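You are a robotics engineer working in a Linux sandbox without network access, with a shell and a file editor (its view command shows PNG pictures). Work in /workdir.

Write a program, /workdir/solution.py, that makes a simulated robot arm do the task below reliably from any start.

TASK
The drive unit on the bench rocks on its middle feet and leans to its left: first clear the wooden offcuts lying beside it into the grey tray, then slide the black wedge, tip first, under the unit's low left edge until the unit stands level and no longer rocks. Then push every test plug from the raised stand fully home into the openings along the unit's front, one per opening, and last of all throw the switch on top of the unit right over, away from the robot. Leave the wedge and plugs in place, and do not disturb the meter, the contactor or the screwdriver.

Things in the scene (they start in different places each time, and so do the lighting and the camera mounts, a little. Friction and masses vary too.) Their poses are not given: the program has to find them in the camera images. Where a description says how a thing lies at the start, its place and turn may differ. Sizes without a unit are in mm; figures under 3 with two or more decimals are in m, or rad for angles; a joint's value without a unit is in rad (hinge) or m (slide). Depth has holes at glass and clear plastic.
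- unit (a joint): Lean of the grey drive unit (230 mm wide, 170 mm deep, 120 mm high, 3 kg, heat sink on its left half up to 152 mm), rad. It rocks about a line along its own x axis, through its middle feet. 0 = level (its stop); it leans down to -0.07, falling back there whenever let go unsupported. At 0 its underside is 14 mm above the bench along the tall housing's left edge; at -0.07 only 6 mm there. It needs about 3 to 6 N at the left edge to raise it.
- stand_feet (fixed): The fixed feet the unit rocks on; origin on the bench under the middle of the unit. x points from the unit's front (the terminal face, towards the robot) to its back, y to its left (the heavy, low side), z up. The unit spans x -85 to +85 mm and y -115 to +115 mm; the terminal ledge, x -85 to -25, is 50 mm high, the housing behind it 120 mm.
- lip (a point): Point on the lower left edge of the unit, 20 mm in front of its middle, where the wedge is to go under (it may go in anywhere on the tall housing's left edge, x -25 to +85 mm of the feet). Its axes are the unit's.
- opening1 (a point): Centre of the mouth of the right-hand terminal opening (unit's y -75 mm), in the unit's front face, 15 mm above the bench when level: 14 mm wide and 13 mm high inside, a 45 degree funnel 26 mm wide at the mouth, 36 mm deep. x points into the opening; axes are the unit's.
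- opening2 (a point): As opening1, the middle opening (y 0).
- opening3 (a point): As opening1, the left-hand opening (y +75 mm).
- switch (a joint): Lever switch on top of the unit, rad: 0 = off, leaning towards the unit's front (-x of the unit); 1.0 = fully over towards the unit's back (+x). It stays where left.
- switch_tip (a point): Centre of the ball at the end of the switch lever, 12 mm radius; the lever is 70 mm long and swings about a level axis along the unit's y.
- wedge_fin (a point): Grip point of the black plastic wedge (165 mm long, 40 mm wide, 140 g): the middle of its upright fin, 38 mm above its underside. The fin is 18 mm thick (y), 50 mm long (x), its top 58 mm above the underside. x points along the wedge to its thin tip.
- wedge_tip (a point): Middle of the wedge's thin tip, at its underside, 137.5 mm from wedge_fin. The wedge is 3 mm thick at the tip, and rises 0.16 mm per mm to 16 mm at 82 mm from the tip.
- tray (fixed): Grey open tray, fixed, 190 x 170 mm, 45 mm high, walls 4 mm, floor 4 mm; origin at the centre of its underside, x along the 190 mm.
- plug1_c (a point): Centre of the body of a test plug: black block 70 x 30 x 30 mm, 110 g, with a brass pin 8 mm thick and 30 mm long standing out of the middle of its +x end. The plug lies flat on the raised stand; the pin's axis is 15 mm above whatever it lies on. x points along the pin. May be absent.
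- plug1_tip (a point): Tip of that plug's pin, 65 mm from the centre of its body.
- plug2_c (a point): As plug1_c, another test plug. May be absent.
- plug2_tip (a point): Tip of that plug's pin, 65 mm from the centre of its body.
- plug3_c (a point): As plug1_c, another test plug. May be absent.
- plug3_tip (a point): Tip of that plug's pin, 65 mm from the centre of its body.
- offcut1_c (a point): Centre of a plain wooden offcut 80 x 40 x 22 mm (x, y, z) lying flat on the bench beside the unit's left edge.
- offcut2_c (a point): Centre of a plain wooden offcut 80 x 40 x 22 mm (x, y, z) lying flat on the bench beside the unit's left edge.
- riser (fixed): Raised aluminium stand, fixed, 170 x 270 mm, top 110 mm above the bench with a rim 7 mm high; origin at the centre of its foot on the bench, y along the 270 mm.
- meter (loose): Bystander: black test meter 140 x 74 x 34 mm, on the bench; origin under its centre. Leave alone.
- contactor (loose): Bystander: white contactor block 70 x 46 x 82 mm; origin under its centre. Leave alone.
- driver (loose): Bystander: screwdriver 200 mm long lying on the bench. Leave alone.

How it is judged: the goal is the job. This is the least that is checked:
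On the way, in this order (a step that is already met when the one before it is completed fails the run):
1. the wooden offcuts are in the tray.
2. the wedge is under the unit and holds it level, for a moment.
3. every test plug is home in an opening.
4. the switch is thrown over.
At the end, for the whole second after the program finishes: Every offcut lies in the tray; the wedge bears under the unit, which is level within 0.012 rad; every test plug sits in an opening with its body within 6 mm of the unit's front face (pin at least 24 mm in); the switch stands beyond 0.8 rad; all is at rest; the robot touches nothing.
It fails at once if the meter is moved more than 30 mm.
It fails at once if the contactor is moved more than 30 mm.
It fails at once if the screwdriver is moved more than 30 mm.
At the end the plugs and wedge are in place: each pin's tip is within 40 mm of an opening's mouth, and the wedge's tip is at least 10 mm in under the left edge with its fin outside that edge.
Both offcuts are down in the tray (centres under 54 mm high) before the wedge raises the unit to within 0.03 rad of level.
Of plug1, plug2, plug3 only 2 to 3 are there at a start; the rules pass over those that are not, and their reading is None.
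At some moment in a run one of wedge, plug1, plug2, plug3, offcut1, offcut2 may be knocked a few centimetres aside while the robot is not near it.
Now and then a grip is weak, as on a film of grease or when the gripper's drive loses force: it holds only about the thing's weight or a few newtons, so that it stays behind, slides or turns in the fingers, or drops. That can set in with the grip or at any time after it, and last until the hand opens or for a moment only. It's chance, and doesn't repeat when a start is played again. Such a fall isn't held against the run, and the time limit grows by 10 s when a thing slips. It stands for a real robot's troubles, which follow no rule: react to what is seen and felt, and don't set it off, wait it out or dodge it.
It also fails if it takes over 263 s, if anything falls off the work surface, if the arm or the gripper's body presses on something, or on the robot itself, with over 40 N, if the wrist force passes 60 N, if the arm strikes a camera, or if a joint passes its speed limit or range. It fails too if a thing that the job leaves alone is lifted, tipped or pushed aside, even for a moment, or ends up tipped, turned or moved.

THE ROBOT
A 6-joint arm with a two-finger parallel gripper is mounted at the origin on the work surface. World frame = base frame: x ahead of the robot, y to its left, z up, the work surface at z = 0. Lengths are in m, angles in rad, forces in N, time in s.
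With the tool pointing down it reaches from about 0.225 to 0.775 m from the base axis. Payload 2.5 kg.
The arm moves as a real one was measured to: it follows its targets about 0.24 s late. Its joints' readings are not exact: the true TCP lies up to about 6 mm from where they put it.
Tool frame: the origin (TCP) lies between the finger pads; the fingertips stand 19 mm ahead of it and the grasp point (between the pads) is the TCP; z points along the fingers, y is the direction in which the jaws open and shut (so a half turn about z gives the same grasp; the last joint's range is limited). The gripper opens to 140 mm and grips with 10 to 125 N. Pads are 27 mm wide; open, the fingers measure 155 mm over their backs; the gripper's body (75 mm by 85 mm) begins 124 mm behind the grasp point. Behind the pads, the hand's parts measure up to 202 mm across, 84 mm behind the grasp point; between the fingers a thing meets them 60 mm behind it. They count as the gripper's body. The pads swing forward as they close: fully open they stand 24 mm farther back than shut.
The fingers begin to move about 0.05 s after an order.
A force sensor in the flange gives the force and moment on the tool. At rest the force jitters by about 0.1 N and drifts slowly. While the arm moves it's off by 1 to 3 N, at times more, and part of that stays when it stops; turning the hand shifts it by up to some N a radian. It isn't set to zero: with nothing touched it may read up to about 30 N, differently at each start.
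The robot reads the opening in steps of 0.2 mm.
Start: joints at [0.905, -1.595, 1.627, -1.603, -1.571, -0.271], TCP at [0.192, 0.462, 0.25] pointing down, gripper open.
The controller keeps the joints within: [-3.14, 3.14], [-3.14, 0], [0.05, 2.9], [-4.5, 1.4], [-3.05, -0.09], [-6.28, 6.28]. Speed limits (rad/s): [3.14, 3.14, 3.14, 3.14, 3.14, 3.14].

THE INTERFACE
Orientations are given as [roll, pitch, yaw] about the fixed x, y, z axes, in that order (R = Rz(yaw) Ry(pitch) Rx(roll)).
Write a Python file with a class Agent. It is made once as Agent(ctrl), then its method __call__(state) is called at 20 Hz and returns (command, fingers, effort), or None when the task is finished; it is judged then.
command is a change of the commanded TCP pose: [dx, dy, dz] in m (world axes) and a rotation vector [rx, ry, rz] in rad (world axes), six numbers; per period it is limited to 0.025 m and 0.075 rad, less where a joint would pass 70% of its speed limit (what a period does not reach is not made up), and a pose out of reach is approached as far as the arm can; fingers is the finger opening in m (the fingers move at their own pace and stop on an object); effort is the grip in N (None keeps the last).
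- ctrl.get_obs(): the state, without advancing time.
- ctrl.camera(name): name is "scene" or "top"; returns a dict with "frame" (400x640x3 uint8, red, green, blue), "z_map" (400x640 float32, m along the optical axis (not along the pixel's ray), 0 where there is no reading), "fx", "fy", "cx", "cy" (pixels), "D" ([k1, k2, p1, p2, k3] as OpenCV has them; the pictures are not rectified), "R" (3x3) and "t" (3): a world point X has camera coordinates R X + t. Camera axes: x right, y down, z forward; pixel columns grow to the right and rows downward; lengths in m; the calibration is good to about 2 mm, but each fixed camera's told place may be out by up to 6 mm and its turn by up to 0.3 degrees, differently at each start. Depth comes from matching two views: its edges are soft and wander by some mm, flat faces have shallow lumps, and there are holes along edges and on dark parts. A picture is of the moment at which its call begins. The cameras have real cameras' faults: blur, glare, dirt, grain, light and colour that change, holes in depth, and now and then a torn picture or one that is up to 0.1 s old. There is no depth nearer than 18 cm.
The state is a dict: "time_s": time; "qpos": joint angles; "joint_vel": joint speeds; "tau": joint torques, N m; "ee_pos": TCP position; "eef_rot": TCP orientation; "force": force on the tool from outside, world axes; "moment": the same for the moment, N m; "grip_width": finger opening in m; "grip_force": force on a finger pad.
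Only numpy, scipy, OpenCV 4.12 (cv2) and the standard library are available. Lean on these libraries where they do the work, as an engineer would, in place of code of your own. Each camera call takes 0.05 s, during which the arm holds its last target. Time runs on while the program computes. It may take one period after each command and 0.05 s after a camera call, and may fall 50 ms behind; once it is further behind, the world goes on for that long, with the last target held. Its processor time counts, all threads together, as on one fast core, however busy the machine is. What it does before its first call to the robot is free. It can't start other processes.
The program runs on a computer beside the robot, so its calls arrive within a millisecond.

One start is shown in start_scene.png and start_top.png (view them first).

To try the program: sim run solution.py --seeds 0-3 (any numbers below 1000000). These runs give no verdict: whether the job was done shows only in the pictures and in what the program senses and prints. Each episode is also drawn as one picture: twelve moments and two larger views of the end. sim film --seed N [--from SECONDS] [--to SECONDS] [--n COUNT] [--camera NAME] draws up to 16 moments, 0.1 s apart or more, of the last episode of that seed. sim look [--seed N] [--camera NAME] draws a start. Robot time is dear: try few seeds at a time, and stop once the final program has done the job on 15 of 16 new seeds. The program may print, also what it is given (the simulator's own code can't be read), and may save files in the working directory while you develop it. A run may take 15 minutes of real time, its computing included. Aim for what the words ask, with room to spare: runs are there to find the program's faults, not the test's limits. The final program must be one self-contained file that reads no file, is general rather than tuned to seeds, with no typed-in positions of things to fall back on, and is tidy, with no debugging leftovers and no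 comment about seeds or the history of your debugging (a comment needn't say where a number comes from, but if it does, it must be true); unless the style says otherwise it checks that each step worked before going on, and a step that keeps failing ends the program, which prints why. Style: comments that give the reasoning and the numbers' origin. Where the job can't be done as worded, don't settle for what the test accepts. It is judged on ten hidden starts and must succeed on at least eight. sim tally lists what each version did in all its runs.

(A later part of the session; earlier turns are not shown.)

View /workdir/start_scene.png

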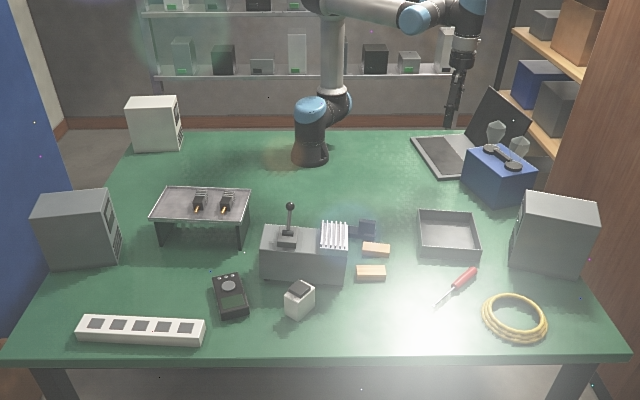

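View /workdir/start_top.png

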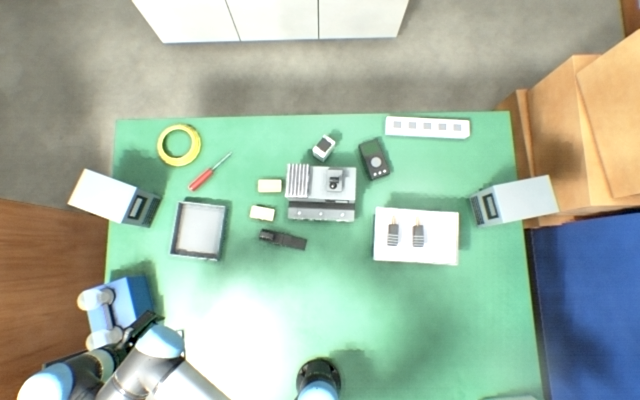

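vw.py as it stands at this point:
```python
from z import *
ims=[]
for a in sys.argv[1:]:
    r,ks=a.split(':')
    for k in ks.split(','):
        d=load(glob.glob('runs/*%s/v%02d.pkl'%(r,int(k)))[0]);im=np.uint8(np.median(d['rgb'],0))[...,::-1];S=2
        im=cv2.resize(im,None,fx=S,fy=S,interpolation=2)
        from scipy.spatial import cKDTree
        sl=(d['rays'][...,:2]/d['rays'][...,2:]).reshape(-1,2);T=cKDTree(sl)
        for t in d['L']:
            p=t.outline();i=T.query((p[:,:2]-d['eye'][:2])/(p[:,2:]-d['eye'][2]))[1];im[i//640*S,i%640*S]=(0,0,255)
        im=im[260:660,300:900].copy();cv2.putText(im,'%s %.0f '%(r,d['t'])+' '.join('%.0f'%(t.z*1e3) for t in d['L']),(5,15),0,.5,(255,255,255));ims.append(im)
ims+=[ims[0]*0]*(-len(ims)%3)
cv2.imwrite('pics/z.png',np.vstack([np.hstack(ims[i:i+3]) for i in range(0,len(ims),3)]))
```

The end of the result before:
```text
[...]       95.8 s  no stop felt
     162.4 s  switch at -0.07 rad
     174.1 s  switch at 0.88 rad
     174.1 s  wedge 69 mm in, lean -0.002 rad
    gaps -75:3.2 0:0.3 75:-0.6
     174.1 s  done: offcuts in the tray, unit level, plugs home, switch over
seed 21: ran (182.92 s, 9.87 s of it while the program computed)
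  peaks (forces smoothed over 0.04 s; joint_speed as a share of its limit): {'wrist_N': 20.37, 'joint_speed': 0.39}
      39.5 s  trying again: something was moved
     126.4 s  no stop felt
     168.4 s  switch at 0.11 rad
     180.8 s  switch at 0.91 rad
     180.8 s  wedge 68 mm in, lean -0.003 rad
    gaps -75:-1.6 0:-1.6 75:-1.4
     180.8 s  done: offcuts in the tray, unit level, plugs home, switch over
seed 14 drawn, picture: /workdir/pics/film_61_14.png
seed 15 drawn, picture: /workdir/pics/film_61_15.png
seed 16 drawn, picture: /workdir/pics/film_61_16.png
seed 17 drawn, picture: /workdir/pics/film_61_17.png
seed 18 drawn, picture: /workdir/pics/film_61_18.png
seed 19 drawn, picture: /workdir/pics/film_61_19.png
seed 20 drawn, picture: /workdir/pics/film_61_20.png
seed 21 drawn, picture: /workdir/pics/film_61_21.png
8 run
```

```bash
cd /workdir; cat > ends.py <<'E'
import sys,cv2,numpy as np
L=[]
for f in sys.argv[1:]:
    im=cv2.imread(f);a=np.hstack([im[820:1020,110:490],im[820:1020,700:1110]]);a=cv2.resize(a,None,fx=1.25,fy=1.25,interpolation=2);cv2.putText(a,f[-6:-4],(5,20),0,.7,(0,0,255),2);L.append(a)
cv2.imwrite('pics/z.png',np.vstack([np.hstack(L[i:i+2]) for i in range(0,len(L),2)]))
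E
python3 ends.py pics/film_61_*.png; sim film --seed 16 --from 44 --to 60 --n 16 --camera top; grep -A12 "^seed 16" r1.txt | head -14
```

View /workdir/pics/z.png

```text
picture: /workdir/pics/part_0_16.png
seed 16: ran (135.22 s, 6.33 s of it while the program computed)
  peaks (forces smoothed over 0.04 s; joint_speed as a share of its limit): {'wrist_N': 26.93, 'joint_speed': 0.31}
  printed:
       2.0 s  put an offcut in the tray
      20.1 s  hand-eye offset [-0.3  3.2] mm
      20.1 s  put an offcut in the tray
      36.6 s  hand-eye offset [3.9 3.7] mm
      36.6 s  set the wedge
      57.0 s  stop felt 2.0 mm before its expected place
      61.1 s  wedge 67 mm in, lean -0.003 rad
      61.1 s  fetch a plug for the opening at y 75
      79.2 s  hand-eye offset [3.9 4.1] mm
      79.2 s  wedge 66 mm in, lean -0.005 rad
--
```

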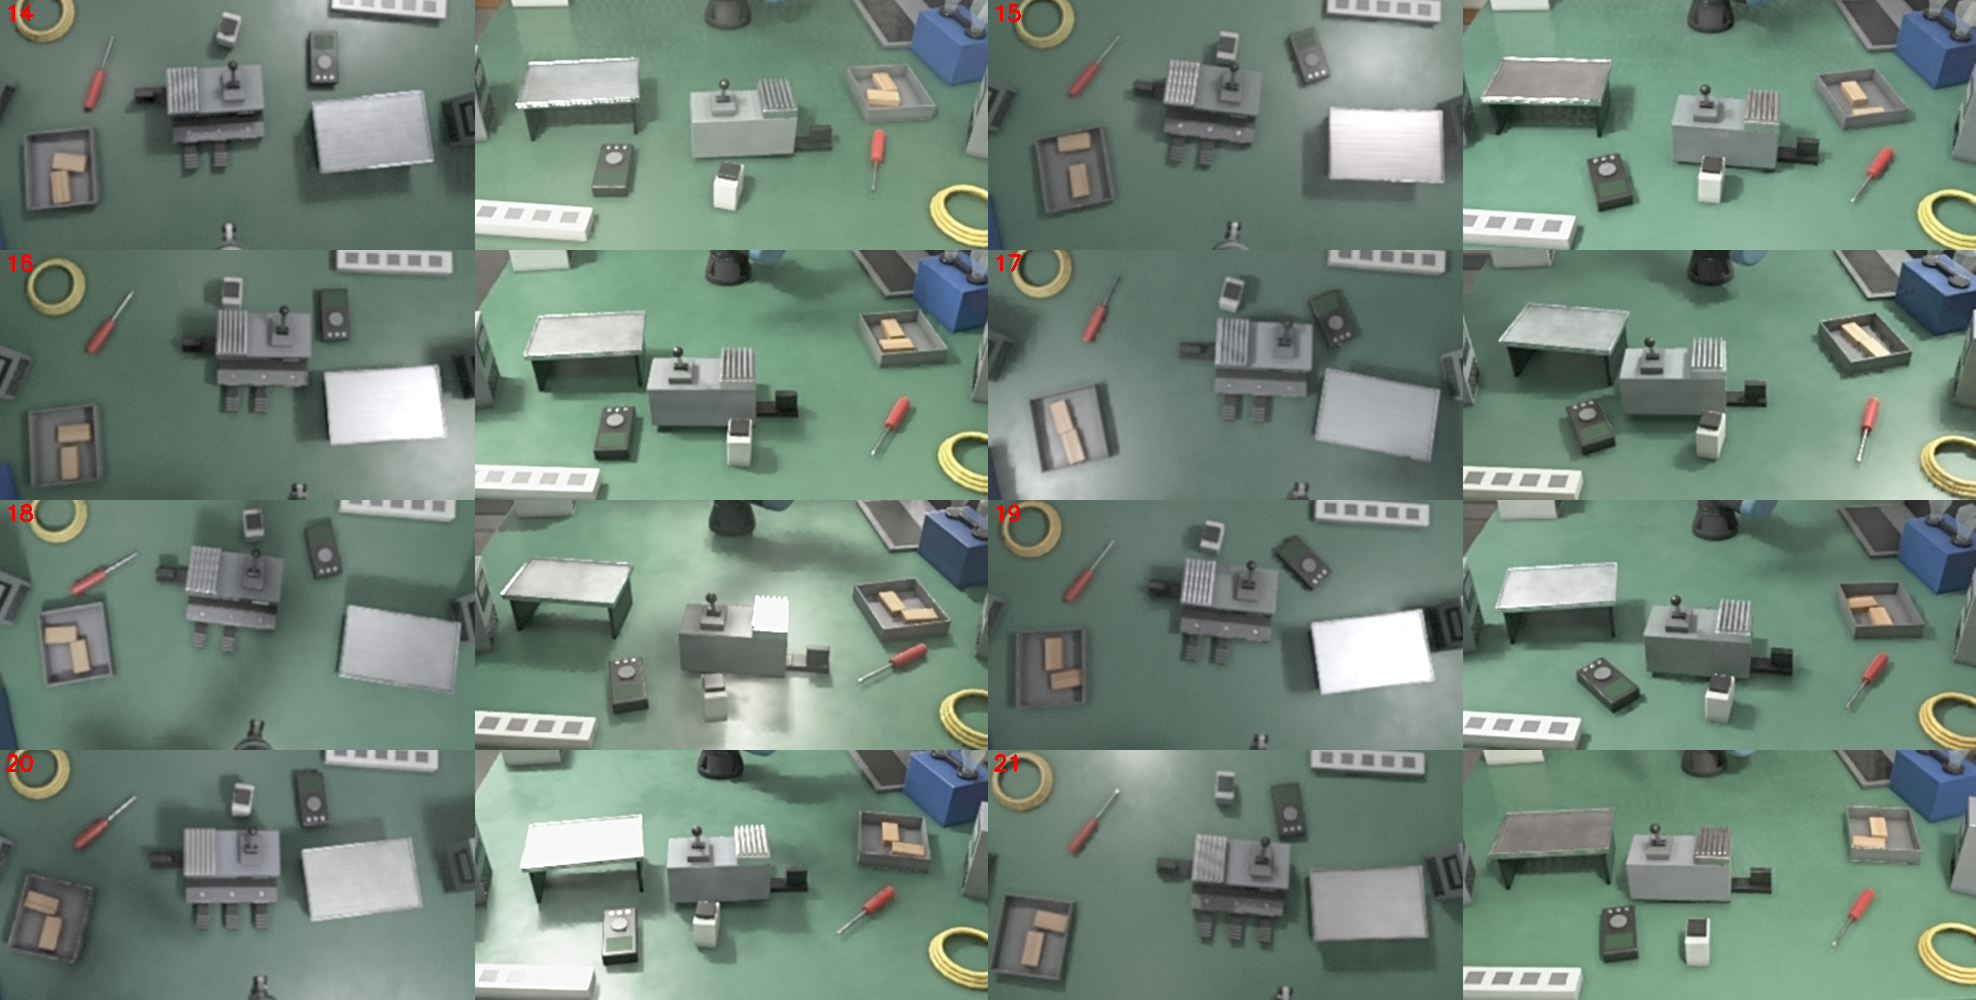

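```bash
cd /workdir; sim film --seed 14 --from 44 --to 59 --n 12 --camera scene; sim run solution.py --seeds 100-107 | tee r2.txt | awk -f f.awk; ls pics | grep part
```

```text
picture: /workdir/pics/part_1_14.png
seed 100: ran (162.16 s, 8.21 s of it while the program computed)
  peaks (forces smoothed over 0.04 s; joint_speed as a share of its limit): {'wrist_N': 21.08, 'joint_speed': 0.35}
     147.9 s  switch at 0.01 rad
     159.7 s  switch at 0.86 rad
     159.7 s  wedge 66 mm in, lean -0.001 rad
    gaps -75:-0.9 0:-1.3 75:-2.0
     159.7 s  done: offcuts in the tray, unit level, plugs home, switch over
seed 101: ran (136.71 s, 6.51 s of it while the program computed)
  peaks (forces smoothed over 0.04 s; joint_speed as a share of its limit): {'wrist_N': 21.44, 'joint_speed': 0.39}
     122.7 s  switch at 0.13 rad
     134.5 s  switch at 0.87 rad
     134.5 s  wedge 67 mm in, lean -0.005 rad
    gaps 0:-0.0 75:1.3
     134.5 s  done: offcuts in the tray, unit level, plugs home, switch over
seed 102: ran (214.0 s, 9.35 s of it while the program computed)
  peaks (forces smoothed over 0.04 s; joint_speed as a share of its limit): {'wrist_N': 20.94, 'joint_speed': 0.42}
     198.1 s  switch at -0.02 rad
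     211.9 s  switch at 0.90 rad
     211.9 s  wedge 67 mm in, lean -0.001 rad
    gaps -75:-0.2 0:2.5 75:3.1
     211.9 s  done: offcuts in the tray, unit level, plugs home, switch over
seed 103: ran (147.32 s, 12.38 s of it while the program computed)
  peaks (forces smoothed over 0.04 s; joint_speed as a share of its limit): {'wrist_N': 18.56, 'joint_speed': 0.33}
      24.4 s  trying again: something was moved
      78.1 s  trying again: the fingers did not close on the thing squarely
      90.8 s  trying again: the fingers did not close on the thing squarely
     103.5 s  trying again: the fingers did not close on the thing squarely
     116.1 s  trying again: the fingers did not close on the thing squarely
     128.7 s  trying again: the fingers did not close on the thing squarely
     141.4 s  trying again: the fingers did not close on the thing squarely
seed 104: ran (162.15 s, 7.3 s of it while the program computed)
  peaks (forces smoothed over 0.04 s; joint_speed as a share of its limit): {'wrist_N': 20.7, 'joint_speed': 0.37}
     147.8 s  switch at 0.11 rad
     160.0 s  switch at 0.92 rad
     160.0 s  wedge 62 mm in, lean -0.005 rad
    gaps -75:1.3 0:-0.8 75:1.6
     160.0 s  done: offcuts in the tray, unit level, plugs home, switch over
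seed 105: ran (136.3 s, 6.8 s of it while the program computed)
  peaks (forces smoothed over 0.04 s; joint_speed as a share of its limit): {'wrist_N': 21.64, 'joint_speed': 0.34}
     123.2 s  switch at -0.05 rad
     134.2 s  switch at 0.87 rad
     134.2 s  wedge 65 mm in, lean -0.004 rad
    gaps 0:3.4 75:1.6
     134.2 s  done: offcuts in the tray, unit level, plugs home, switch over
seed 106: ran (191.85 s, 9.75 s of it while the program computed)
  peaks (forces smoothed over 0.04 s; joint_speed as a share of its limit): {'wrist_N': 21.04, 'joint_speed': 0.32}
      95.9 s  no stop felt
     160.0 s  no stop felt
     177.4 s  switch at -0.06 rad
     189.4 s  switch at 0.90 rad
     189.4 s  wedge 64 mm in, lean -0.002 rad
    gaps -75:2.3 0:1.1 75:-1.0
     189.4 s  done: offcuts in the tray, unit level, plugs home, switch over
seed 107: ran (111.71 s, 9.51 s of it while the program computed)
  peaks (forces smoothed over 0.04 s; joint_speed as a share of its limit): {'wrist_N': 20.85, 'joint_speed': 0.31}
      69.3 s  trying again: the hand met something on its way
      77.0 s  trying again: the hand met something on its way
      84.4 s  trying again: the hand met something on its way
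      91.9 s  trying again: the hand met something on its way
      99.3 s  trying again: the hand met something on its way
     106.9 s  trying again: the hand met something on its way
seed 100 drawn, picture: /workdir/pics/film_69_100.png
seed 101 drawn, picture: /workdir/pics/film_69_101.png
seed 102 drawn, picture: /workdir/pics/film_69_102.png
seed 103 drawn, picture: /workdir/pics/film_69_103.png
seed 104 drawn, picture: /workdir/pics/film_69_104.png
seed 105 drawn, picture: /workdir/pics/film_69_105.png
seed 106 drawn, picture: /workdir/pics/film_69_106.png
seed 107 drawn, picture: /workdir/pics/film_69_107.png
8 run
part_0_16.png
part_1_14.png
```

```bash
cd /workdir; for s in 102 103 107; do sed -n "/^seed $s: ran/,/done:\|giving up/p" r2.txt | grep -v "offset\|mm in" | head -52; done; sed -n "/^seed 103: ran/,/^seed 104/p" r2.txt | tail -8
```

View /workdir/pics/film_69_103.png

View /workdir/pics/film_69_107.png

View /workdir/pics/part_1_14.png

```text
seed 102: ran (214.0 s, 9.35 s of it while the program computed)
  peaks (forces smoothed over 0.04 s; joint_speed as a share of its limit): {'wrist_N': 20.94, 'joint_speed': 0.42}
  printed:
       2.0 s  put an offcut in the tray
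      20.0 s  put an offcut in the tray
      35.5 s  set the wedge
      57.8 s  stop felt -1.7 mm before its expected place
      61.8 s  fetch a plug for the opening at y 75
      82.3 s  plug at y 75: 51.3 mm from the face
      82.3 s  push home the plug at y 75
      96.9 s  stop felt 0.4 mm before its expected place
     100.3 s  plug at y 75: 2.8 mm from the face
     100.3 s  fetch a plug for the opening at y 0
     122.8 s  stop felt 0.1 mm before its expected place
     126.2 s  plug at y 75: 3.7 mm from the face
     126.2 s  plug at y 0: 1.9 mm from the face
     126.2 s  fetch a plug for the opening at y -75
     142.9 s  plug at y 75: 3.1 mm from the face
     142.9 s  plug at y 0: 1.7 mm from the face
     142.9 s  fetch a plug for the opening at y -75
     167.5 s  stop felt 1.7 mm before its expected place
     170.8 s  plug at y 75: 2.9 mm from the face
     170.8 s  plug at y 0: 1.7 mm from the face
     170.8 s  fetch a plug for the opening at y -75
     194.7 s  stop felt 0.7 mm before its expected place
     198.1 s  plug at y 75: 3.5 mm from the face
     198.1 s  plug at y 0: 2.0 mm from the face
     198.1 s  plug at y -75: 0.9 mm from the face
     198.1 s  switch at -0.02 rad
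     198.1 s  throw the switch
     209.1 s  stop felt 6.9 mm before its expected place
     211.9 s  plug at y 75: 3.1 mm from the face
     211.9 s  plug at y 0: 2.5 mm from the face
     211.9 s  plug at y -75: -0.2 mm from the face
     211.9 s  switch at 0.90 rad
     211.9 s  done: offcuts in the tray, unit level, plugs home, switch over
seed 103: ran (147.32 s, 12.38 s of it while the program computed)
  peaks (forces smoothed over 0.04 s; joint_speed as a share of its limit): {'wrist_N': 18.56, 'joint_speed': 0.33}
  printed:
       2.0 s  put an offcut in the tray
      19.9 s  put an offcut in the tray
      24.4 s  trying again: something was moved
      27.2 s  put an offcut in the tray
      42.6 s  set the wedge
      63.6 s  stop felt 0.9 mm before its expected place
      67.6 s  fetch a plug for the opening at y 75
      78.1 s  trying again: the fingers did not close on the thing squarely
      81.4 s  fetch a plug for the opening at y 75
      90.8 s  trying again: the fingers did not close on the thing squarely
      94.1 s  fetch a plug for the opening at y 75
     103.5 s  trying again: the fingers did not close on the thing squarely
     106.8 s  fetch a plug for the opening at y 75
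     116.1 s  trying again: the fingers did not close on the thing squarely
     119.4 s  fetch a plug for the opening at y 75
     128.7 s  trying again: the fingers did not close on the thing squarely
     132.0 s  fetch a plug for the opening at y 75
     141.4 s  trying again: the fingers did not close on the thing squarely
     144.7 s  giving up: 'fetch a plug for the opening at y 75' came up 7 times
seed 107: ran (111.71 s, 9.51 s of it while the program computed)
  peaks (forces smoothed over 0.04 s; joint_speed as a share of its limit): {'wrist_N': 20.85, 'joint_speed': 0.31}
  printed:
       2.0 s  put an offcut in the tray
      19.8 s  put an offcut in the tray
      35.6 s  set the wedge
      59.2 s  stop felt 1.0 mm before its expected place
      63.3 s  fetch a plug for the opening at y 75
      69.3 s  trying again: the hand met something on its way
      71.8 s  fetch a plug for the opening at y 75
      77.0 s  trying again: the hand met something on its way
      79.5 s  fetch a plug for the opening at y 75
      84.4 s  trying again: the hand met something on its way
      86.9 s  fetch a plug for the opening at y 75
      91.9 s  trying again: the hand met something on its way
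      94.4 s  fetch a plug for the opening at y 75
      99.3 s  trying again: the hand met something on its way
     101.8 s  fetch a plug for the opening at y 75
     106.9 s  trying again: the hand met something on its way
     109.4 s  giving up: 'fetch a plug for the opening at y 75' came up 7 times
     119.4 s  fetch a plug for the opening at y 75
     128.7 s  trying again: the fingers did not close on the thing squarely
     132.0 s  wedge 64 mm in, lean -0.004 rad
     132.0 s  fetch a plug for the opening at y 75
     141.4 s  trying again: the fingers did not close on the thing squarely
     144.7 s  wedge 64 mm in, lean -0.004 rad
     144.7 s  giving up: 'fetch a plug for the opening at y 75' came up 7 times
seed 104: ran (162.15 s, 7.3 s of it while the program computed)
```

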